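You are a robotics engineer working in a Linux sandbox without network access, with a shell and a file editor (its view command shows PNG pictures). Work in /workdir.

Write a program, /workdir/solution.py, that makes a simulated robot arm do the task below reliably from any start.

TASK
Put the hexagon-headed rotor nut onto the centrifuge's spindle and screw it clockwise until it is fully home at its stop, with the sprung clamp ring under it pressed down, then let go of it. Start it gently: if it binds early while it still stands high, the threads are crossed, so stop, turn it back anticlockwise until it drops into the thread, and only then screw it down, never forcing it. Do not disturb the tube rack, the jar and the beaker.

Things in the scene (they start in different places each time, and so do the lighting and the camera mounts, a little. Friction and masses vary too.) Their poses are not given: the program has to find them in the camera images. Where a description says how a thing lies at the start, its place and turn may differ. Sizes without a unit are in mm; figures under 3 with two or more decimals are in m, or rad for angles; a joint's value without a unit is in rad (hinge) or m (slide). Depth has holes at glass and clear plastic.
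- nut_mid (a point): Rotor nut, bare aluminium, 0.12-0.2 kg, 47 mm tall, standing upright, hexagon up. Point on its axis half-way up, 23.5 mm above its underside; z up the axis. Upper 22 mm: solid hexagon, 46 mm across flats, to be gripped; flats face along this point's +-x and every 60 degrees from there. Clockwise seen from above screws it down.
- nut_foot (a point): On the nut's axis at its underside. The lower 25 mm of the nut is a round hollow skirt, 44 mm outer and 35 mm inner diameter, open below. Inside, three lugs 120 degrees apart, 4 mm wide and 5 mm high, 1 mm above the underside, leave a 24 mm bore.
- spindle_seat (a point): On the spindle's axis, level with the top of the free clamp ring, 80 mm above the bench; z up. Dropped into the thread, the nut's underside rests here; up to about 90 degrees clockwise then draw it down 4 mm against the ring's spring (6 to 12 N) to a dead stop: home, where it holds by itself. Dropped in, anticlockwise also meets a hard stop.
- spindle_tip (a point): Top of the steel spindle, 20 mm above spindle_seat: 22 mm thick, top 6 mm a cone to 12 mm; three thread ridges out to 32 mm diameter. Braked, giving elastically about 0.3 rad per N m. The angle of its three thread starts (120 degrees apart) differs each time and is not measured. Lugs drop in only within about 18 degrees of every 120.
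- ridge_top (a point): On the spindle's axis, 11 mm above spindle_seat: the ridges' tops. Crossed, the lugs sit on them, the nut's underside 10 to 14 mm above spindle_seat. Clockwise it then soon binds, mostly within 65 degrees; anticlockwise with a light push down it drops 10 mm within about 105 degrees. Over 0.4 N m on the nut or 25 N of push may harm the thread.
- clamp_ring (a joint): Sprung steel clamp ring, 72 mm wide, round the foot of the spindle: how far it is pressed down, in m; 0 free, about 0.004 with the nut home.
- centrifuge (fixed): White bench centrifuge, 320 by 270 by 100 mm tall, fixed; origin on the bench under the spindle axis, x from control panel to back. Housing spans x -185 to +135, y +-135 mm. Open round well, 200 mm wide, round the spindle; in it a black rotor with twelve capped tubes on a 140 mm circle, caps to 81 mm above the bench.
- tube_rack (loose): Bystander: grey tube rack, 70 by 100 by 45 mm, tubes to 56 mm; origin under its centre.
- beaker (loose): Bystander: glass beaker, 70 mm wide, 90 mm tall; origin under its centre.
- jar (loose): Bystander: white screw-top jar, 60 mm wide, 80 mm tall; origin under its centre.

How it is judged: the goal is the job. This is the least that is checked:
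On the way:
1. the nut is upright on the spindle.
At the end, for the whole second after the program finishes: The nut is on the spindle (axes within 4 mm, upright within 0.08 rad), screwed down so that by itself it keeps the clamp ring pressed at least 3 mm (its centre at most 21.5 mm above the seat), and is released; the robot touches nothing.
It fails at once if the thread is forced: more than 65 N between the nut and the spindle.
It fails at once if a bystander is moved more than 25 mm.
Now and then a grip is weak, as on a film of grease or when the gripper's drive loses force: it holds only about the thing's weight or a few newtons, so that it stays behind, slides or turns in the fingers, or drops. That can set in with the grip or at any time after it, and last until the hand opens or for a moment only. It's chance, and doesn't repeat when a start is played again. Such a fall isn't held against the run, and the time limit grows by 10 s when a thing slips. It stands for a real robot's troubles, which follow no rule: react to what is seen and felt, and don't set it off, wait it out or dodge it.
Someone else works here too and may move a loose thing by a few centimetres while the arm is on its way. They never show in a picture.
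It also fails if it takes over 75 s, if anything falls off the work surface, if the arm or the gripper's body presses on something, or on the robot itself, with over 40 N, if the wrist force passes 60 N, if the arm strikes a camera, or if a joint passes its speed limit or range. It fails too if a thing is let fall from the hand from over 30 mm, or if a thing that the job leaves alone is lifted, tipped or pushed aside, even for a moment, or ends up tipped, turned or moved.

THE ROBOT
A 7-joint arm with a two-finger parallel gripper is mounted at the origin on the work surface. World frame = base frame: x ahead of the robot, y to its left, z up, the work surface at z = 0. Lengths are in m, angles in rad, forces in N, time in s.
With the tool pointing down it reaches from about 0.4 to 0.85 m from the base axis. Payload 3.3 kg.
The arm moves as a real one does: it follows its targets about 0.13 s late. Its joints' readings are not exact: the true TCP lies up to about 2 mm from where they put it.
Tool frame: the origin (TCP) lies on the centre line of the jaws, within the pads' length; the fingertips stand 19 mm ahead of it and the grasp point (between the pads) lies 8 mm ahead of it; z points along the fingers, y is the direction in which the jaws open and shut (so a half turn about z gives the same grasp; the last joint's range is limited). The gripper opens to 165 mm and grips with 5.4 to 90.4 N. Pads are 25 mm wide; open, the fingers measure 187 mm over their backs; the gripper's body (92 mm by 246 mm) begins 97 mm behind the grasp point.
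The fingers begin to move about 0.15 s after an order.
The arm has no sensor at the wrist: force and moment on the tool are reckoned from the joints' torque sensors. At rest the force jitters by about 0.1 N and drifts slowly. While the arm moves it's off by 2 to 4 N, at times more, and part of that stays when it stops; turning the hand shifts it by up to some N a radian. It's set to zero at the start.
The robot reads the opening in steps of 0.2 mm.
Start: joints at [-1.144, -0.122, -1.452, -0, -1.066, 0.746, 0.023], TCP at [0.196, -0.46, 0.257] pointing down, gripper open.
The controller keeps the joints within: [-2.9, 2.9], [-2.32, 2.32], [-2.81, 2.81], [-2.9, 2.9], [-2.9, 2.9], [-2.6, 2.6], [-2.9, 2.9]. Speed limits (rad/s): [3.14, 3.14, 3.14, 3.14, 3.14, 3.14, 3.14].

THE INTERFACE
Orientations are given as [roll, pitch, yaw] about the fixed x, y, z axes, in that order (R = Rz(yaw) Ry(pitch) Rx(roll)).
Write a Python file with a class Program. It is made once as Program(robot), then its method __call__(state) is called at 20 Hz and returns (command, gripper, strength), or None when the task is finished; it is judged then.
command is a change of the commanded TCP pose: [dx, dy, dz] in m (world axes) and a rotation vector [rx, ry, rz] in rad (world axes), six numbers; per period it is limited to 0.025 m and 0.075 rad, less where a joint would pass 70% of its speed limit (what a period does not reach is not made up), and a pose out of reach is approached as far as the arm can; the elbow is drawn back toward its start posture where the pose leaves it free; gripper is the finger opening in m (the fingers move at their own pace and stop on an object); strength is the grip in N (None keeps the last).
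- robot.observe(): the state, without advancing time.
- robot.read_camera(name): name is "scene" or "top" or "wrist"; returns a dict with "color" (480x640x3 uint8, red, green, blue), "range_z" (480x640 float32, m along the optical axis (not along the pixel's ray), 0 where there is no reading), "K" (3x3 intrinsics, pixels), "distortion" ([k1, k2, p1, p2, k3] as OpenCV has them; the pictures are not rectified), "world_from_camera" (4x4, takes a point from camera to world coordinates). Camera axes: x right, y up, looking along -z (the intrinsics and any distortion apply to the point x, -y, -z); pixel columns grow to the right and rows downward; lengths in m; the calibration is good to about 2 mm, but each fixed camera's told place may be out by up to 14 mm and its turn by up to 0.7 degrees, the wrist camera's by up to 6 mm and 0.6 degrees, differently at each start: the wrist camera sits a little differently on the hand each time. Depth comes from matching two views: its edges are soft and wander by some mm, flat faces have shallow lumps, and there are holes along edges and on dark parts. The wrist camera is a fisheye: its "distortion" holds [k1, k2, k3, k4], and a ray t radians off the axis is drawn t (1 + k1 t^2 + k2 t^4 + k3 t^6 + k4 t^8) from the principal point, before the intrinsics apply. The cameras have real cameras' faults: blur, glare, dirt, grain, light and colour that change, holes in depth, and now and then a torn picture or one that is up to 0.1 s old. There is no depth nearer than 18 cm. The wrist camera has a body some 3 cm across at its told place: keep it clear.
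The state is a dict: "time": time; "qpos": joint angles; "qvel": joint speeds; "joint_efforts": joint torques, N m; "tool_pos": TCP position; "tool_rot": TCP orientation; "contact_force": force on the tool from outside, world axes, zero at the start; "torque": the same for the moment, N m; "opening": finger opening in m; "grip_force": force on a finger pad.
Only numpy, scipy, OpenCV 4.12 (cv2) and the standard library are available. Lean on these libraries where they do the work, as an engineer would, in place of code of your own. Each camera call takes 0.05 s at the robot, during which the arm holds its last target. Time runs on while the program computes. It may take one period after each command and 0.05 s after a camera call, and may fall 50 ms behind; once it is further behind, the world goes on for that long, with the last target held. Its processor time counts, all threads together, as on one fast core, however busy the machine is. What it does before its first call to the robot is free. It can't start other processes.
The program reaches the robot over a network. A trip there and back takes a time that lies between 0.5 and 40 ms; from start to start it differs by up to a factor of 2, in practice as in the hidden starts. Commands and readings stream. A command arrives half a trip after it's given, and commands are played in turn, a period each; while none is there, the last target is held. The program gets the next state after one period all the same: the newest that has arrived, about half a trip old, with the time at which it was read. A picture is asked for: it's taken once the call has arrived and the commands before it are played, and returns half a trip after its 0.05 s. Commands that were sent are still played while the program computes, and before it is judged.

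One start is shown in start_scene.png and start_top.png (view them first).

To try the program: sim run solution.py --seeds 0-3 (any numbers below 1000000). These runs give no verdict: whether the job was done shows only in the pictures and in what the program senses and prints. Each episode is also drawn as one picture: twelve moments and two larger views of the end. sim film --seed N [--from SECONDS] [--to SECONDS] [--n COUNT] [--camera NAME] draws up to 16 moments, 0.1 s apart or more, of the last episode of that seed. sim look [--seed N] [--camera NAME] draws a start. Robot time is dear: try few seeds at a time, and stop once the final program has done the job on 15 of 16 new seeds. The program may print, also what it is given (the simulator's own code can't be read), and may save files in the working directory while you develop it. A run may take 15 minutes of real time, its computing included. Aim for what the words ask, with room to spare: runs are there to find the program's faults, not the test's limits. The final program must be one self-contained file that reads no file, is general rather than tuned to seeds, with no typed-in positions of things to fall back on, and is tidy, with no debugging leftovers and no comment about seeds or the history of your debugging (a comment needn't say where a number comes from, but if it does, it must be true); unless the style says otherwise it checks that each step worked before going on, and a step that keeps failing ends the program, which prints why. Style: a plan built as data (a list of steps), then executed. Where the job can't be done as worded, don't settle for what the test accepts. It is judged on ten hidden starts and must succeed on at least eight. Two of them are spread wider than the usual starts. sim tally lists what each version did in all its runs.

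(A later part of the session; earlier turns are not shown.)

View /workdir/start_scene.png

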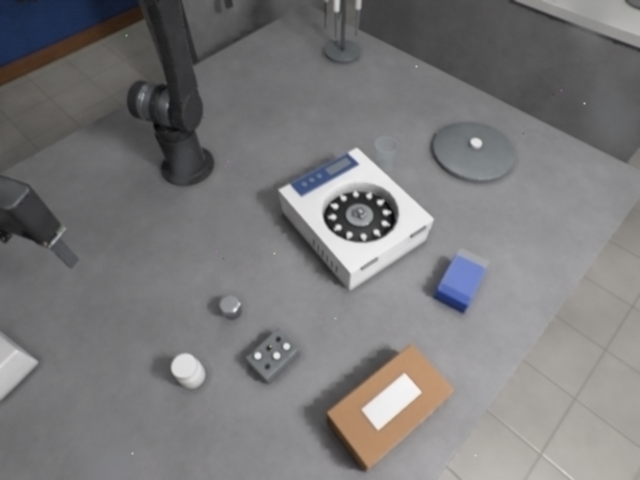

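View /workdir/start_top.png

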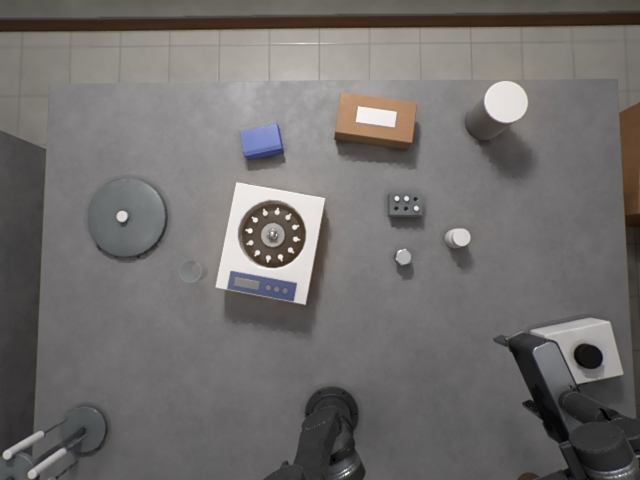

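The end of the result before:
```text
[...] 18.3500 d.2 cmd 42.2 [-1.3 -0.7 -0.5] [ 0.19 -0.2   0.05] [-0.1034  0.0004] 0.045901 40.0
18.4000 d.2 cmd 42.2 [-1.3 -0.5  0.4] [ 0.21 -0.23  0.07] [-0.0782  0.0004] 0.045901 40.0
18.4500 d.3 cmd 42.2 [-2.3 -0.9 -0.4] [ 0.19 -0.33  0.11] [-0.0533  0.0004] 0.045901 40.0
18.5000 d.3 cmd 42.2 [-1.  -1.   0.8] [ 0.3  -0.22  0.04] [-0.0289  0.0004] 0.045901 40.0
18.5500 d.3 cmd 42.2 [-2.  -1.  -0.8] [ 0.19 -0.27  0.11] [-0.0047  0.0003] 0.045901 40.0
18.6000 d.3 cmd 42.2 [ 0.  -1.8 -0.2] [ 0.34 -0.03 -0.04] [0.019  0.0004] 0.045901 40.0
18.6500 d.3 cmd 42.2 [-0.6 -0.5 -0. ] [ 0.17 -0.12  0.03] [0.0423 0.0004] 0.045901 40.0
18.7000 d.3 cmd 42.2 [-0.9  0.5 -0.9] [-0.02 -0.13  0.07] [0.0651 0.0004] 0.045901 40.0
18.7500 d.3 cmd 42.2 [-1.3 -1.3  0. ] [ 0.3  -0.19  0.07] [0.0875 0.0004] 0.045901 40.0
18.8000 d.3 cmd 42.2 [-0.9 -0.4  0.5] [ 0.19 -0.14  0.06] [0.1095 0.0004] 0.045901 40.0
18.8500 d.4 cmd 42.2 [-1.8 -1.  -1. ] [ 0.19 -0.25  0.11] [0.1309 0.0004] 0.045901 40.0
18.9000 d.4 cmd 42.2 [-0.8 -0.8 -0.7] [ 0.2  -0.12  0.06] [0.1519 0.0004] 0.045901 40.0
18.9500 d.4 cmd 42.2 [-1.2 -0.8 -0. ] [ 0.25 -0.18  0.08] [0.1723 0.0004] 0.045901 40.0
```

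```bash
cd /workdir; sed -n '1,70p;290,900p' solution.py; awk 'length>105' solution.py
```

```text
"""Put the rotor nut on the centrifuge's spindle and screw it home.

The fixed cameras give rough places and the wrist camera exact ones. The thread is worked by
feel under a light push. The job is the list PLAN at the end of this file: every step checks
its own result, and a step that fails names the step from which to go on.
Lengths are in m, angles in rad, forces in N, torques in N m.
"""
from collections import Counter, deque, namedtuple

import cv2
import numpy as np
from scipy import ndimage, optimize
from scipy.spatial.transform import Rotation

cv2.setNumThreads(1)

# The things
NUT_HEIGHT = 0.047
NUT_FLATS = 0.046
SEAT_Z = 0.080
HOUSING_Z = 0.100
CAP_Z = 0.081
CAP_CIRCLE = 0.070
SPINDLE_STIFFNESS = 1 / 0.3  # N m per rad
SUPPORTS = (0.0, SEAT_Z + 0.002, HOUSING_Z)  # levels on which the nut can stand

# Heights of the nut's underside above the seat
CARRY_LEVEL = 0.042
TIP_LEVEL = 0.020
RIDGE_LEVEL = 0.016  # it stands no higher than this on the ridges
OFF_RIDGES = 0.008  # below this the lugs have found the gaps
DROPPED_LEVEL = 0.002
NEARLY_HOME = -0.0033
HOME_LEVEL = -0.004

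# The hand
PERIOD = 0.05
OPEN, SHUT = 0.078, 0.030
GRIP_FORCE = 40.0
GRIP_DEPTH = 0.004  # TCP below the nut's top: the pads then cover the hexagon
FINGERTIP = 0.019
TRAVEL_Z = 0.135
VIEW = np.array([-0.065, -0.035, 0.09])  # tool-frame place that the wrist camera sees unhindered
ASIDE = np.array([-0.015, -0.020, 0.0])  # change of view after a look has failed
WRIST_STIFFNESS = 130.0  # N m per rad that the last joint lags behind its target

# Working the thread
PUSH = (5.5, 9.0)  # least and greatest push down
BACK_RATE, SCREW_RATE = 0.38, 0.25
RUN_UP = 0.12  # free angle that a turn needs before it can feel a stop
RESISTANCE = 0.16  # rise in torque that ends a turn
SLIDE_LIMIT = 0.0025

# Height maps of the arm's reach
CELL = 0.004
MAP_ORIGIN = np.array([0.10, -0.75])
MAP_SHAPE = (210, 375)

UP = np.array([0.0, 0.0, 1.0])

Nut = namedtuple("Nut", "xy top yaw tilt well_formed", defaults=(0.0, np.zeros(3), False))
Step = namedtuple("Step", "name action tries needed", defaults=(4, lambda job: True))


class Setback(Exception):
    """A step did not work; the plan goes on from `resume`, or else repeats the step."""

    def __init__(self, reason, resume=None):
        super().__init__(reason)
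        self.resume = resume

    def misfit(p):
        outline = np.tanh((NUT_FLATS / 2 - hexagon_radius(xy[edge] - p[:2], p[2])) / 0.002)
        return np.r_[outline - side[edge], 0.0 if known_yaw is None else 300 * (p[2] - known_yaw)]

    x, y, yaw = optimize.least_squares(misfit, start, x_scale=[0.001, 0.001, 0.05]).x
    face = points[(np.linalg.norm(xy - (x, y), axis=-1) < 0.018) & np.isfinite(rise)] - (x, y, 0.0)
    if len(face) < 100:
        return None
    plane = fit_plane(face, (0.008, 0.003, 0.0015))
    rough = np.percentile(np.abs(face[:, :2] @ plane[:2] + plane[2] - face[:, 2]), 85)
    beyond = hexagon_radius(xy - (x, y), yaw) - NUT_FLATS / 2
    inside, outside = side[beyond < -0.002], side[(beyond > 0.003) & (beyond < 0.009)]
    well_formed = (rough < 0.002 and np.mean(inside > 0) > 0.5 and np.mean(inside < 0) < 0.05
                   and np.mean(outside < 0) > 0.4 and np.mean(outside > 0) < 0.15)
    return Nut(np.array([x, y]), plane[2], yaw, np.arctan([plane[1], -plane[0], 0.0]), well_formed)


def find_nut(picture, heights, guess):
    """The nut within a hand's breadth of guess in a wrist picture, or None."""
    xy = best_place([nut_score(heights, SUPPORTS) * (map_distance(guess) < 0.09)], 0.55)
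    if xy is None:
        return None
    middle = heights[map_distance(xy) < 0.014]
    return fit_nut(picture, xy, np.nanmedian(middle)) if np.isfinite(middle).any() else None


def choose_grip(nut, heights):
    """Yaw and depth of a grip on two flats that leaves the fingers room and the wrist at ease."""
    neutral = neutral_yaw(nut.xy)
    nearest = neutral + wrap(nut.yaw - np.pi / 2 - neutral, np.pi / 3)
    offsets = MAP_XY - nut.xy
    below_top = nut.top + offsets @ np.tan([-nut.tilt[1], nut.tilt[0]]) - heights
    below_top[heights > nut.top + 0.06] = np.nan  # the hand itself
    grips = []
    for yaw in nearest + np.arange(-2, 3) * np.pi / 3:
        x, y = np.moveaxis(np.abs(offsets @ tool_to_world(yaw)), -1, 0)
        room = below_top[(x < 0.020) & (y > OPEN / 2 - 0.003) & (y < OPEN / 2 + 0.020)]
        least = np.percentile(np.nan_to_num(room, nan=NUT_HEIGHT), 5)
        depth = min(GRIP_DEPTH, least - FINGERTIP - 0.003)
        cost = 300 * (GRIP_DEPTH - depth) + np.isnan(room).mean() + abs(yaw - neutral)
        if abs(yaw - neutral) < 1.8:
            grips.append((cost, yaw, depth))
    return min(grips)[1:]


# ---------------------------------------------------------------------------- the arm

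class Arm:
    """The commanded pose and the latest state. Its motions are generators of commands."""

    def __init__(self, state):
        self.state = state
        self.opening = state["opening"]
        self.lift_forces = deque(maxlen=12)
        self.yaw = neutral_yaw(state["tool_pos"])
        self.adopt_pose()

    def sense(self, state):
        self.state = state
        self.lift_forces.append(state["contact_force"][2])

    def adopt_pose(self):
        """Take the pose at which the arm rests to be the commanded one."""
        self.goal = np.array(self.state["tool_pos"], float)
        self.rotation = Rotation.from_euler("xyz", self.state["tool_rot"])
        self.yaw += wrap(self.state["tool_rot"][2] - self.yaw)
        self.tilt = (self.rotation * hand_rotation(self.yaw).inv()).as_rotvec()

    @property
    def position(self):
        return np.asarray(self.state["tool_pos"])

    @property
    def lift_force(self):
        return self.lift_forces[-1]

    def wrist_load(self):
        """Clockwise torque of the hand, but for an offset that changes with place and speed."""
        return -WRIST_STIFFNESS * (self.state["qpos"][6] + self.yaw)

    def command(self, goal, yaw, tilt):
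        rotation = hand_rotation(yaw, tilt)
        change = np.r_[goal - self.goal, (rotation * self.rotation.inv()).as_rotvec()]
        self.goal, self.yaw, self.tilt, self.rotation = goal, yaw, tilt, rotation
        return change

    def nudge(self, rise=0.0, turn=0.0):
        return self.command(self.goal + rise * UP, self.yaw + turn, self.tilt)

    def wait(self, seconds):
        for _ in range(round(seconds / PERIOD)):
            yield self.nudge()

    def move(self, goal, yaw=None, tilt=(0.0, 0.0, 0.0), speed=0.35, until=lambda: False):
        """Go straight to a pose; returns False if until() cut the move short."""
        start = np.r_[self.goal, self.yaw, self.tilt]
        span = np.r_[goal, self.yaw if yaw is None else yaw, tilt] - start
        cruise = max(np.linalg.norm(span[:3]) / speed, np.linalg.norm(span[3:]) / 1.3, PERIOD)
        ramp = np.hanning(round(np.clip(cruise, 0.2, 0.5) / PERIOD) + 2)
        pace = np.convolve(np.ones(int(np.ceil(cruise / PERIOD))), ramp[1:-1])
        for part in np.cumsum(pace) / pace.sum():
            if until():
                return False
            pose = start + part * span
            yield self.command(pose[:3], pose[3], pose[4:])
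        return True

    def settle(self):
        yield from self.wait(0.3)
        for _ in range(12):
            if np.abs(self.state["qvel"]).max() < 0.008:
                break
            yield self.nudge()
        yield self.nudge()

    def reach(self, goal, yaw, tilt=(0.0, 0.0, 0.0), **how):
        """Move in free air and come to rest there, making up for any motion that was lost."""
        for _ in range(2):
            if not (yield from self.move(goal, yaw, tilt, **how)):
                return
            yield from self.settle()
            turned = Rotation.from_euler("xyz", self.state["tool_rot"]) * self.rotation.inv()
            if np.linalg.norm(self.position - self.goal) < 0.0018 and turned.magnitude() < 0.01:
                return
            self.adopt_pose()

    def rise_to(self, z):
        if self.goal[2] < z - 0.002:
            yield from self.move([*self.goal[:2], z], tilt=self.tilt, speed=0.2)

    def lower_to(self, goal, speed, limit):
        """Move down, stopping at once on a contact; returns whether the way was free."""
        free = np.median(self.lift_forces)
        if (yield from self.move(goal, tilt=self.tilt, speed=speed,
                                 until=lambda: self.lift_force - free > limit)):
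            return True
        yield self.nudge(rise=min(self.position[2] - self.goal[2], 0.02))
        return False

    def set_fingers(self, opening):
        """Order the fingers to an opening and wait until they have stopped."""
        self.opening = opening
        yield from self.wait(0.3)
        recent = deque(maxlen=4)
        for _ in range(40):
            recent.append(self.state["opening"])
            if len(recent) == recent.maxlen and np.ptp(recent) < 0.0001:
                break
            yield self.nudge()


# ---------------------------------------------------------------------------- the job

class Job:
    """What is known of the scene, and the steps of the plan."""

    def __init__(self, robot, state):
        self.robot = robot
        self.arm = Arm(state)
        self.spindle = None
        self.camera_error = np.zeros(2)  # how far off the wrist camera sees things, in hand axes
        self.height_scale = 1.0  # how much it stretches heights
        self.top_error = None  # how much too high it sees the nut's bright top
        self.nut = None
        self.nut_lost = False
        self.false_leads = []
        self.failed_looks = 0
        self.grip_yaw = None
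        self.grip_depth = GRIP_DEPTH
        self.on_spindle = False
        self.held_at = None  # where the camera saw the nut's top in the fresh grip, from the TCP
        self.shift = np.zeros(3)  # how far the nut has moved in the fingers since
        self.hang = None  # TCP above the nut's underside in the fresh grip
        self.free_force = None  # upward force reading with nothing touched

    # -- looking

    def look_at(self, xy, height, yaw):
        """Bring a place into the wrist camera's clear view, and take a picture."""
        goal = np.r_[xy, height] - hand_rotation(yaw).apply(VIEW + self.failed_looks % 2 * ASIDE)
        yield from self.arm.rise_to(min(goal[2], TRAVEL_Z + 0.04))
        yield from self.arm.reach(goal, yaw)
        return Picture(self.robot, "wrist")

    def corrected(self, nut):
        return nut._replace(xy=nut.xy - tool_to_world(self.arm.yaw) @ self.camera_error)

    def top_of(self, nut):
        return nut.top / self.height_scale - self.top_error

    def level_of(self, nut):
        """Height above the seat of the underside of a nut that the camera has measured."""
        return self.top_of(nut) - NUT_HEIGHT - SEAT_Z

    def is_on_spindle(self, nut):
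        return (np.linalg.norm(nut.xy - self.spindle) < 0.004 and np.linalg.norm(nut.tilt) < 0.15
                and self.level_of(nut) < RIDGE_LEVEL)

    def see_in_hand(self):
        """The centre of the nut's top from the TCP, x and y in hand axes and z up; or None."""
        for _ in range(3):
            picture = Picture(self.robot, "wrist")
            tcp = self.arm.position
            for top in tcp[2] + self.grip_depth - np.array([0.0, 0.012]):
                nut = fit_nut(picture, tcp[:2], top, self.arm.yaw + np.pi / 2)
                if nut is not None and abs(nut.top - top) < 0.009:
                    offset = (nut.xy - tcp[:2]) @ tool_to_world(self.arm.yaw)
                    return np.r_[offset, nut.top + picture.bench_z(tcp[:2]) - tcp[2]]
        return None

    def has_slid(self):
        """Measure how the nut has moved in the fingers, and say whether it matters."""
        if self.held_at is None:
            return False
        seen = self.see_in_hand()
        if seen is None:
            return True
        self.shift = (seen - self.held_at) * (1, 0, 1)  # the pads keep it centred in y
        return abs(self.shift[2]) > SLIDE_LIMIT or abs(self.shift[0]) > 2 * SLIDE_LIMIT

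    # -- feeling

    def level(self):
        """Height above the seat of the held nut's underside."""
        return self.arm.position[2] - self.hang + self.shift[2] - SEAT_Z

    def hand_is_empty(self):
        return self.arm.state["opening"] < NUT_FLATS - 0.004

    def grip_is_sound(self):
        state = self.arm.state
        return abs(state["opening"] - NUT_FLATS) < 0.0015 and state["grip_force"] > GRIP_FORCE / 2

    def require_nut(self):
        if self.hand_is_empty():
            self.nut_lost = True
            raise Setback("the nut has fallen from the fingers", "search for the nut")

    def require_grip(self):
        if not self.grip_is_sound() or self.level() < HOME_LEVEL - 0.003:
            raise Setback("the nut slips in the fingers", "measure the nut")

    def press(self, turn=0.0):
        """One period of turning, following the nut up or down so as to keep a light push."""
        push = self.arm.lift_force - self.free_force
        excess = push - np.clip(push, *PUSH)
        return self.arm.nudge(np.clip(excess * 0.0001, -0.0005, 0.001), turn)

    def hold(self, seconds):
        for _ in range(round(seconds / PERIOD)):
            yield self.press()

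    def sink(self, seconds):
        """Follow the nut down until it bears the push, for at most this long."""
        for _ in range(round(seconds / PERIOD)):
            self.require_grip()
            if self.arm.lift_force - self.free_force > 0.8 * PUSH[0] or self.level() < 0.0:
                break
            yield self.press()

    def turn(self, rate, angle, until=lambda: False):
        """Turn steadily (anticlockwise if rate > 0) by at most angle; returns if it met resistance.

        The reckoned moment wanders by more than the thread may bear, so it is only a backstop,
        and the torque is read from the last joint's lag. That lag also jumps when contact is
        lost and made again, so a quick rise counts only under an unbroken push.
        """
        arm, against = self.arm, -np.sign(rate)
        loads, moments = [], []
        for _ in range(round(angle / abs(rate) / PERIOD)):
            self.require_grip()
            if until():
                break
            loads.append(against * arm.wrist_load())
            moments.append(against * arm.state["torque"][2])
            steady = loads[8:]  # the lag takes this long to build up
            pressing = min(arm.lift_forces) - self.free_force > PUSH[0] / 2
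            if steady and (steady[-1] - steady[0] > RESISTANCE
                           or pressing and steady[-1] - min(steady[-7:]) > 0.75 * RESISTANCE
                           or np.mean(moments[-4:]) - np.median(moments[-25:]) > 0.45):
                yield self.press(-rate * 0.10)  # takes back what the arm has yet to follow
                return True
            yield self.press(rate * PERIOD)
        return False

    def stands_firm(self):
        """Whether a further small clockwise turn only winds up the spindle; then unwind it."""
        probe = 0.02
        yield from self.hold(0.15)
        loads = []
        for step in (0.012, probe):  # the first step takes up friction and play
            yield self.press(-step)
            yield from self.hold(0.5)
            self.require_grip()
            loads.append(self.arm.wrist_load())
        yield self.press(0.04)
        yield from self.hold(0.2)
        return loads[1] - loads[0] > 0.4 * probe * SPINDLE_STIFFNESS

    def let_go(self):
        """Open the fingers and draw them up clear of the nut."""
        arm = self.arm
        if arm.opening != OPEN:
            yield from arm.set_fingers(OPEN)
        if arm.state["opening"] < OPEN - 0.01:
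            raise Setback("the fingers do not open")
        yield from arm.rise_to(self.nut.top + FINGERTIP + 0.025)

    # -- the steps

    def survey(self):
        maps = [Picture(self.robot, camera).height_map() for camera in ("top", "scene")]
        self.spindle = best_place([well_score(heights) for heights in maps], 0.5)
        if self.spindle is None:
            raise Setback("the centrifuge is not seen")
        xy = best_place([nut_score(heights, SUPPORTS[:1]) for heights in maps], 0.4)
        if xy is None:
            raise Setback("the nut is not seen")
        self.nut = Nut(xy, NUT_HEIGHT)
        yield from self.arm.settle()
        self.arm.adopt_pose()

    def measure_spindle(self):
        """Two views, half a turn apart, give both the spindle and the camera's mounting error."""
        self.arm.opening = OPEN
        neutral = neutral_yaw(self.spindle)
        yaws = sorted((neutral - np.pi / 2, neutral + np.pi / 2), key=lambda y: abs(y - self.arm.yaw))
        seen, rims = [], []
        for yaw in yaws:
            picture = yield from self.look_at(self.spindle, CAP_Z, yaw)
            centre = find_spindle(picture, self.spindle)
            if centre is None:
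                centre = find_spindle(Picture(self.robot, "wrist"), self.spindle)
            if centre is None:
                self.failed_looks += 1
                raise Setback("the rotor's caps are not seen")
            seen.append(centre)
            rims.append(housing_height(picture, centre))
        error = (seen[0] - seen[1]) / 2 @ tool_to_world(yaws[0])
        if np.linalg.norm(error) > 0.015:
            raise Setback("the two views of the rotor disagree")
        self.spindle, self.camera_error = np.mean(seen, axis=0), error
        self.height_scale = np.mean(rims) / HOUSING_Z

    def search(self):
        """Stand back from where the nut was last known and look for it with all cameras."""
        self.arm.opening = OPEN
        last = self.nut.xy
        radius = np.linalg.norm(last)
        back = last / radius * max(radius - 0.05, 0.45)
        pictures = [(yield from self.look_at(back, 0.18, neutral_yaw(last))),
                    Picture(self.robot, "top"), Picture(self.robot, "scene")]
        likely = np.exp(-map_distance(last))
        for xy in self.false_leads:
            likely[map_distance(xy) < 0.06] = 0.0
        xy = best_place([nut_score(p.height_map(), SUPPORTS) * likely for p in pictures], 0.5)
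        if xy is None:
            self.false_leads.clear()
            raise Setback("no upright nut is seen")
        over_housing = np.linalg.norm(xy - self.spindle) < 0.23
        self.nut, self.nut_lost = Nut(xy, NUT_HEIGHT + HOUSING_Z * over_housing), False

    def measure_nut(self):
        if self.arm.opening == SHUT or self.arm.goal[2] < TRAVEL_Z:
            yield from self.let_go()
        xy, top, yaw = self.nut.xy, self.nut.top, neutral_yaw(self.nut.xy)
        for _ in range(3):
            picture = yield from self.look_at(xy, top, yaw)
            heights = picture.height_map()
            nut = find_nut(picture, heights, xy)
            if nut is None or not nut.well_formed:
                self.failed_looks += 1
            if nut is not None:
                centred = np.linalg.norm(nut.xy - xy) < 0.02 and abs(nut.top - top) < 0.02
                xy, top = nut.xy, nut.top
                if centred and nut.well_formed:
                    break
        if nut is None or not nut.well_formed or np.linalg.norm(nut.tilt) > 0.5:
            self.false_leads.append(xy)
            self.nut_lost = True
            raise Setback("no nut stands there with its hexagon up", "search for the nut")
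        if self.top_error is None:
            self.top_error = np.clip(nut.top / self.height_scale - NUT_HEIGHT, -0.0015, 0.0015)
        self.on_spindle = self.is_on_spindle(self.corrected(nut))
        if self.on_spindle or np.linalg.norm(nut.tilt) < 0.06:
            nut = nut._replace(tilt=np.zeros(3))
        self.nut = self.corrected(nut)
        self.grip_yaw, self.grip_depth = choose_grip(nut, heights)
        if self.grip_depth + FINGERTIP < 0.010:
            raise Setback("there is no room for the fingers round the nut")

    def grip(self):
        arm, nut = self.arm, self.nut
        top = np.r_[self.spindle if self.on_spindle else nut.xy, self.top_of(nut)]
        axis = Rotation.from_rotvec(nut.tilt).apply(UP)
        above = top + 0.04 * axis
        yield from arm.move([*above[:2], arm.goal[2]], self.grip_yaw, nut.tilt)
        yield from arm.reach(above, self.grip_yaw, nut.tilt, speed=0.2)
        again = fit_nut(Picture(self.robot, "wrist"), nut.xy, nut.top, nut.yaw)
        if again is None or np.linalg.norm(self.corrected(again).xy - nut.xy) > 0.006:
            raise Setback("the nut has been moved", "measure the nut")
        if not (yield from arm.lower_to(top - self.grip_depth * axis, 0.05, 8.0)):
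            raise Setback("the fingers have met something", "measure the nut")
        yield from arm.settle()
        self.free_force = np.median(arm.lift_forces)
        yield from arm.set_fingers(SHUT)
        if not self.grip_is_sound():
            raise Setback("the fingers do not hold the flats firmly", "measure the nut")
        self.hang = arm.position[2] - top[2] + NUT_HEIGHT
        self.held_at, self.shift = self.see_in_hand(), np.zeros(3)
        if self.held_at is not None and abs(self.held_at[0] - self.camera_error[0]) > 0.008:
            raise Setback("the nut is held off centre", "measure the nut")

    def lift(self):
        """Raise the nut, first by a little to see that it comes along; put it back if it slips."""
        arm = self.arm
        start, lean = arm.goal, arm.tilt
        for z, tilt in ((start[2] + 0.012, lean), (SEAT_Z + CARRY_LEVEL + self.hang, np.zeros(3))):
            yield from arm.move([*start[:2], z], tilt=tilt, speed=0.15,
                                until=lambda: not self.grip_is_sound())
            yield from arm.settle()
            if self.hand_is_empty():
                raise Setback("the nut has stayed behind", "measure the nut")
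            if self.has_slid() or not self.grip_is_sound():
                near = min(arm.goal[2], start[2] + 0.025)
                yield from arm.move([*start[:2], near], tilt=lean, speed=0.25)
                yield from arm.lower_to(start - self.shift[2] * UP, 0.04, 6.0)
                raise Setback("the nut slips in the fingers", "measure the nut")

    def carry(self):
        arm = self.arm
        yaw = neutral_yaw(self.spindle) - 0.2
        yield from arm.reach([*self.spindle, arm.goal[2]], yaw, speed=0.22, until=self.hand_is_empty)
        self.nut = Nut(arm.position[:2], SEAT_Z + RIDGE_LEVEL + NUT_HEIGHT)
        self.require_nut()

    def set_on(self):
        """Lower the nut over the spindle until it rests on the ridges or on the ring."""
        arm = self.arm
        slid = self.has_slid()
        xy = self.spindle - slid * tool_to_world(arm.yaw) @ self.shift[:2]
        z = SEAT_Z + TIP_LEVEL + 0.004 + self.hang - self.shift[2]
        yield from arm.lower_to([*xy, z], 0.05, 6.0)
        yield from arm.settle()
        for _ in range(8):
            yield arm.nudge(-0.0005)
        self.free_force = np.median(arm.lift_forces)
        for _ in range(80):
            self.require_nut()
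            if arm.lift_force - self.free_force > 0.6 * PUSH[0] or self.level() < 0.0:
                break
            yield arm.nudge(-0.0005)
        yield from self.hold(0.4)
        for _ in range(30):
            if self.level() > RIDGE_LEVEL:  # the cone is still leading it to the middle
                yield self.press()
        slid = self.has_slid()
        if self.level() > RIDGE_LEVEL:
            yield from arm.rise_to(z + 0.005)
            yield from arm.settle()
            raise Setback("the nut does not go over the spindle")
        self.on_spindle = True
        if slid:
            raise Setback("the nut has slid in the fingers", "measure the nut")

    def find_thread(self):
        """While the nut stands high it is crossed: turn it back until it drops in."""
        arm = self.arm
        yield from self.sink(0.4)
        end = arm.yaw + 2.3
        while self.level() > DROPPED_LEVEL:
            if end - arm.yaw < 0.1:
                raise Setback("the nut does not drop in", "measure the nut")
            before = self.level()
            edge = min(before - 0.001, OFF_RIDGES)
            resisted = yield from self.turn(BACK_RATE, end - arm.yaw, lambda: self.level() < edge)
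            yield from self.sink(1.5)
            stepped_down = OFF_RIDGES < self.level() < before - 0.002  # a jolt, not a resistance
            if resisted and not stepped_down and self.level() > DROPPED_LEVEL:
                raise Setback("the nut sticks while turned back", "measure the nut")
        yield from self.hold(0.3)
        if self.has_slid():
            raise Setback("the nut has slid in the fingers", "measure the nut")

    def screw(self):
        """Turn clockwise until the nut stands firm, which it may only do at the bottom."""
        arm = self.arm
        end, met_at = arm.yaw - 2.1, np.inf
        for _ in range(6):
            if self.level() < NEARLY_HOME:
                yield from self.turn(SCREW_RATE, RUN_UP)
            if not (yield from self.turn(-SCREW_RATE, arm.yaw - end)):
                break
            if self.level() > DROPPED_LEVEL:
                yield self.press(0.05)
                raise Setback("the nut binds while it stands high", "find the thread")
            met_again = self.level() < NEARLY_HOME and abs(met_at - arm.yaw) < 0.05
            met_at = arm.yaw
            if met_again or (yield from self.stands_firm()):
                return
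        raise Setback("no stop is met", "measure the nut")

    def inspect(self):
        """With the hand clear, see that the nut keeps the ring down by itself."""
        picture = yield from self.look_at(self.spindle, SEAT_Z + HOME_LEVEL + NUT_HEIGHT, self.arm.yaw)
        nut = find_nut(picture, picture.height_map(), self.spindle)
        if nut is None or not nut.well_formed:
            self.failed_looks += 1
            raise Setback("the nut is not seen on the spindle")
        self.nut = self.corrected(nut)
        level = self.level_of(nut)
        if not self.is_on_spindle(self.nut) or level > NEARLY_HOME:
            raise Setback(f"the nut is not home: underside at {level * 1000:+.1f} mm", "measure the nut")
        print(f"The nut is home and holds the ring down by {-level * 1000:.1f} mm.")


def nut_is_loose(job):
    return not job.on_spindle


PLAN = [
    Step("survey the bench", Job.survey),
    Step("measure the spindle", Job.measure_spindle),
    Step("search for the nut", Job.search, needed=lambda job: job.nut_lost),
    Step("measure the nut", Job.measure_nut),
    Step("grip the nut", Job.grip),
    Step("lift the nut", Job.lift, needed=nut_is_loose),
    Step("carry the nut", Job.carry, needed=nut_is_loose),
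    Step("set the nut on the spindle", Job.set_on, needed=nut_is_loose),
    Step("find the thread", Job.find_thread),
    Step("screw the nut home", Job.screw),
    Step("let go", Job.let_go),
    Step("inspect", Job.inspect),
]


def execute(plan, job):
    """Run the plan's steps in turn, going back after a setback until a step's tries are spent."""
    names = [step.name for step in plan]
    failures = Counter()
    index = 0
    while index < len(plan):
        step = plan[index]
        try:
            if step.needed(job):
                yield from step.action(job)
            index += 1
        except Setback as setback:
            failures[step.name] += 1
            print(f"{job.arm.state['time']:.1f} s, {step.name}: {setback}")
            if failures[step.name] >= step.tries:
                print(f"Giving up: '{step.name}' has failed {step.tries} times.")
                return
            index = names.index(setback.resume or step.name)
            yield job.arm.nudge()


class Program:
    def __init__(self, robot):
        self.robot = robot
        self.job = None
        self.commands = None

    def __call__(self, state):
        if self.job is None:
            self.job = Job(self.robot, state)
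            self.commands = execute(PLAN, self.job)
        self.job.arm.sense(state)
        command = next(self.commands, None)
        return None if command is None else (command, self.job.arm.opening, GRIP_FORCE)
```

```bash
cd /workdir; python3 - <<'E'
s=open('solution.py').read()
def rep(a,b,n=1):
    global s
    assert s.count(a)==n,(a,s.count(a)); s=s.replace(a,b)
rep('''def choose_grip(nut, heights):
    """Yaw and depth of a grip on two flats that leaves the fingers room and the wrist at ease."""''','''def choose_grip(nut, heights, swing):
    """Yaw, within swing of neutral, and depth of a grip on two flats with room for the fingers."""''')
rep("abs(yaw - neutral) < 1.8","abs(yaw - neutral) < swing")
rep("choose_grip(nut, heights)\n","choose_grip(nut, heights, 0.6 if self.on_spindle else 1.8)\n")
rep("    def survey(self):\n",'    def survey(self):\n        """Find the rotor\'s well and the nut roughly with the two fixed cameras."""\n')
rep("    def measure_nut(self):\n",'    def measure_nut(self):\n        """Let go of the nut if it is held, measure it from above and choose a grip."""\n')
rep("    def grip(self):\n",'    def grip(self):\n        """Close on two flats, after a last look that the nut is still in its place."""\n')
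rep("    def carry(self):\n",'    def carry(self):\n        """Bring the nut above the spindle, leaving the wrist room to turn either way."""\n')
rep('''def find_nut(picture, heights, guess):
    """The nut within a hand's breadth of guess in a wrist picture, or None."""''','''def find_nut(picture, heights, guess):
    """The nut near guess in a wrist picture and its height map, or None."""''')
rep('''    def grip_is_sound(self):
''','''    def grip_is_sound(self):
        """Whether the pads lie on the flats and press with at least half the ordered force."""
''')
open('solution.py','w').write(s)
E
rm -rf data/r_* data/old; sim run solution.py --seeds 100-107
```

```text
seed 100: ran (37.61 s, 0.14 s of it while the program computed)
  peaks (forces smoothed over 0.04 s; joint_speed as a share of its limit): {'wrist_N': 6.39, 'joint_speed': 0.44}
  printed:
    The nut is home and holds the ring down by 3.9 mm.
seed 101: ran (36.56 s, 0.11 s of it while the program computed)
  peaks (forces smoothed over 0.04 s; joint_speed as a share of its limit): {'wrist_N': 8.94, 'joint_speed': 0.44}
  printed:
    The nut is home and holds the ring down by 3.8 mm.
seed 102: ran (37.02 s, 0.11 s of it while the program computed)
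  peaks (forces smoothed over 0.04 s; joint_speed as a share of its limit): {'wrist_N': 8.52, 'joint_speed': 0.45}; upsets: ['nut was moved 26 mm at 1.7 s']
  printed:
    The nut is home and holds the ring down by 3.8 mm.
seed 103: ran (37.94 s, 0.12 s of it while the program computed)
  peaks (forces smoothed over 0.04 s; joint_speed as a share of its limit): {'wrist_N': 8.36, 'joint_speed': 0.44}; upsets: ['nut was moved 18 mm at 1.1 s']
  printed:
    The nut is home and holds the ring down by 3.9 mm.
seed 104: ran (38.98 s, 0.09 s of it while the program computed)
  peaks (forces smoothed over 0.04 s; joint_speed as a share of its limit): {'wrist_N': 9.43, 'joint_speed': 0.44}
  printed:
    The nut is home and holds the ring down by 4.0 mm.
seed 105: ran (46.37 s, 0.1 s of it while the program computed)
  peaks (forces smoothed over 0.04 s; joint_speed as a share of its limit): {'wrist_N': 6.72, 'joint_speed': 0.44}; upsets: ['nut was moved 29 mm at 10.2 s']
  printed:
    23.7 s, set the nut on the spindle: the nut has slid in the fingers
    The nut is home and holds the ring down by 4.0 mm.
seed 106: ran (40.86 s, 0.1 s of it while the program computed)
  peaks (forces smoothed over 0.04 s; joint_speed as a share of its limit): {'wrist_N': 6.86, 'joint_speed': 0.44}
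  printed:
    The nut is home and holds the ring down by 3.9 mm.
seed 107: ran (38.03 s, 0.09 s of it while the program computed)
  peaks (forces smoothed over 0.04 s; joint_speed as a share of its limit): {'wrist_N': 6.74, 'joint_speed': 0.44}
  printed:
    The nut is home and holds the ring down by 4.1 mm.
seed 100 drawn, picture: /workdir/pics/film_40_100.png
seed 101 drawn, picture: /workdir/pics/film_40_101.png
seed 102 drawn, picture: /workdir/pics/film_40_102.png
seed 103 drawn, picture: /workdir/pics/film_40_103.png
seed 104 drawn, picture: /workdir/pics/film_40_104.png
seed 105 drawn, picture: /workdir/pics/film_40_105.png
seed 106 drawn, picture: /workdir/pics/film_40_106.png
seed 107 drawn, picture: /workdir/pics/film_40_107.png
8 run
```

View /workdir/pics/film_40_105.png

```bash
cd /workdir; sim run solution.py --seeds 108-115
```

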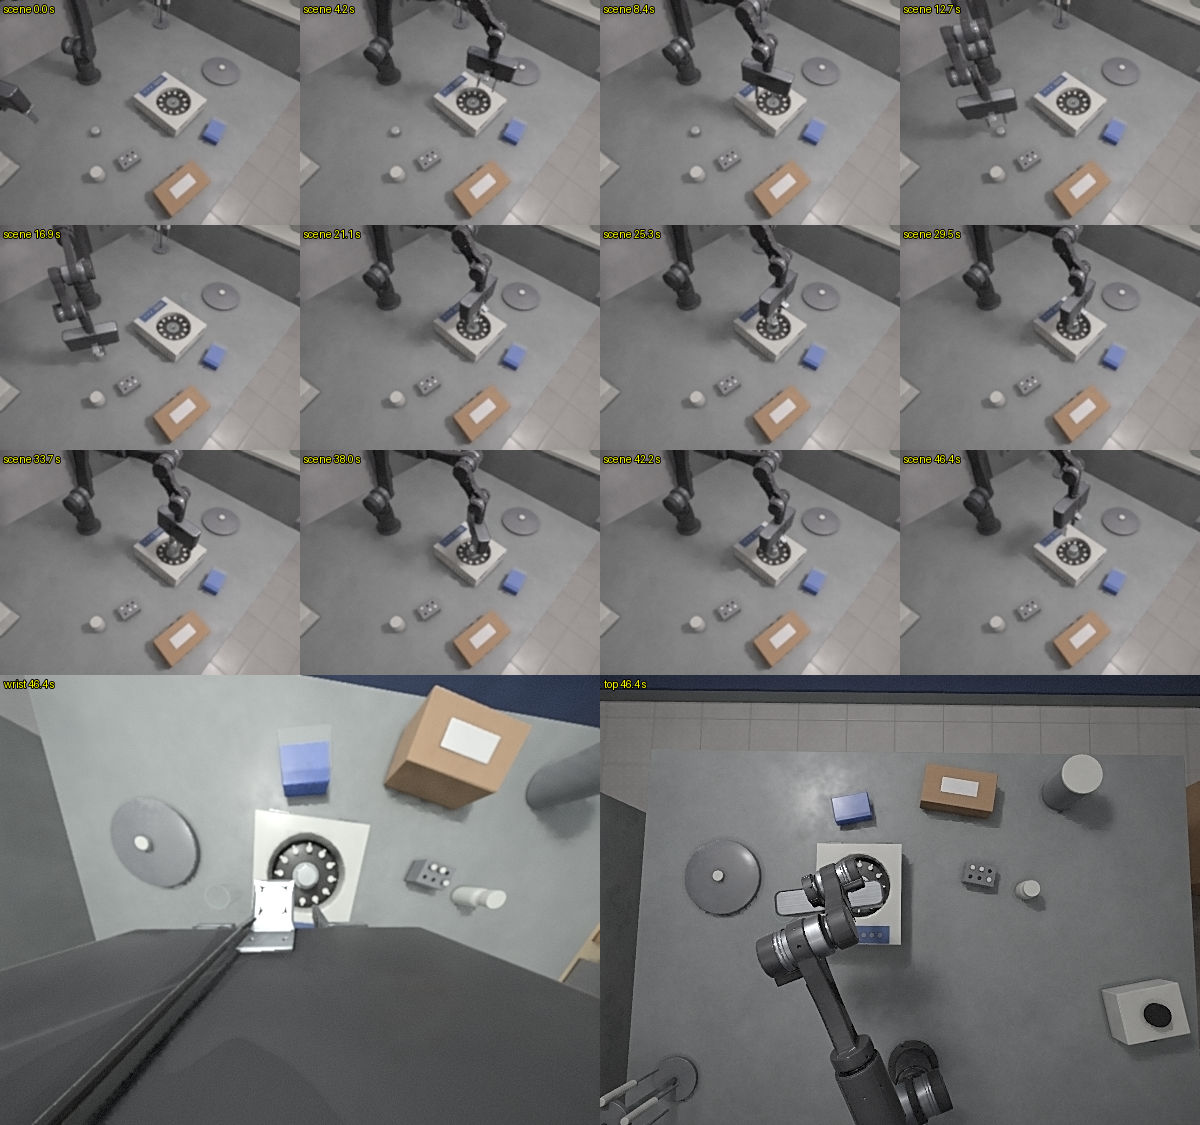

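```text
seed 108: ran (36.97 s, 0.11 s of it while the program computed)
  peaks (forces smoothed over 0.04 s; joint_speed as a share of its limit): {'wrist_N': 8.05, 'joint_speed': 0.44}; upsets: ['nut was moved 27 mm at 1.6 s']
  printed:
    The nut is home and holds the ring down by 3.9 mm.
seed 109: ran (35.17 s, 0.15 s of it while the program computed)
  peaks (forces smoothed over 0.04 s; joint_speed as a share of its limit): {'wrist_N': 5.68, 'joint_speed': 0.44}
  printed:
    The nut is home and holds the ring down by 3.8 mm.
seed 110: ran (38.47 s, 0.15 s of it while the program computed)
  peaks (forces smoothed over 0.04 s; joint_speed as a share of its limit): {'wrist_N': 8.04, 'joint_speed': 0.44}
  printed:
    The nut is home and holds the ring down by 3.9 mm.
seed 111: ran (40.23 s, 0.1 s of it while the program computed)
  peaks (forces smoothed over 0.04 s; joint_speed as a share of its limit): {'wrist_N': 8.02, 'joint_speed': 0.44}
  printed:
    The nut is home and holds the ring down by 4.0 mm.
seed 112: ran (36.58 s, 0.11 s of it while the program computed)
  peaks (forces smoothed over 0.04 s; joint_speed as a share of its limit): {'wrist_N': 6.99, 'joint_speed': 0.44}
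  printed:
    The nut is home and holds the ring down by 3.9 mm.
seed 113: ran (35.76 s, 0.12 s of it while the program computed)
  peaks (forces smoothed over 0.04 s; joint_speed as a share of its limit): {'wrist_N': 7.63, 'joint_speed': 0.44}
  printed:
    The nut is home and holds the ring down by 4.0 mm.
seed 114: ran (35.67 s, 0.07 s of it while the program computed)
  peaks (forces smoothed over 0.04 s; joint_speed as a share of its limit): {'wrist_N': 7.25, 'joint_speed': 0.44}
  printed:
    The nut is home and holds the ring down by 3.8 mm.
seed 115: ran (36.88 s, 0.1 s of it while the program computed)
  peaks (forces smoothed over 0.04 s; joint_speed as a share of its limit): {'wrist_N': 7.29, 'joint_speed': 0.44}
  printed:
    The nut is home and holds the ring down by 3.9 mm.
seed 108 drawn, picture: /workdir/pics/film_48_108.png
seed 109 drawn, picture: /workdir/pics/film_48_109.png
seed 110 drawn, picture: /workdir/pics/film_48_110.png
seed 111 drawn, picture: /workdir/pics/film_48_111.png
seed 112 drawn, picture: /workdir/pics/film_48_112.png
seed 113 drawn, picture: /workdir/pics/film_48_113.png
seed 114 drawn, picture: /workdir/pics/film_48_114.png
seed 115 drawn, picture: /workdir/pics/film_48_115.png
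8 run
```

```bash
cd /workdir; sim tally; grep -nE "open\(|pickle|seed|import " solution.py; wc -l solution.py; rm -rf data __pycache__ dev/__pycache__
```

```text
version 1, dev/probe0.py: 3 runs, on seeds 0-2; peak wrist force 0 N, highest fall 0 mm, largest shift of a thing to be left alone 0 mm
version 2, dev/probe1.py: 2 runs, on seeds 1-2; peak wrist force 2 N, highest fall 0 mm, largest shift of a thing to be left alone 0 mm
version 3, dev/probe2.py: 2 runs, on seeds 1,3; peak wrist force 9 N, highest fall 0 mm, largest shift of a thing to be left alone 0 mm
version 4, dev/logged.py: 3 runs, on seeds 0,2,4; peak wrist force 8 N, highest fall 0 mm, largest shift of a thing to be left alone 0 mm
version 5, dev/logged.py: 6 runs, on seeds 5-10; peak wrist force 9 N, highest fall 0 mm, largest shift of a thing to be left alone 0 mm
version 6, dev/logged.py: 4 runs, on seeds 11-14; peak wrist force 18 N, highest fall 24 mm, largest shift of a thing to be left alone 0 mm
version 7, dev/logged.py: 4 runs, on seeds 11-14; peak wrist force 15 N, highest fall 87 mm, largest shift of a thing to be left alone 0 mm
version 8, dev/logged.py: 8 runs, on seeds 20-27; peak wrist force 10 N, highest fall 0 mm, largest shift of a thing to be left alone 0 mm
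version 9, solution.py as it stands: 16 runs, on seeds 100-115; peak wrist force 9 N, highest fall 0 mm, largest shift of a thing to be left alone 0 mm
8:from collections import Counter, deque, namedtuple
10:import cv2
11:import numpy as np
12:from scipy import ndimage, optimize
13:from scipy.spatial.transform import Rotation
865 solution.py
```

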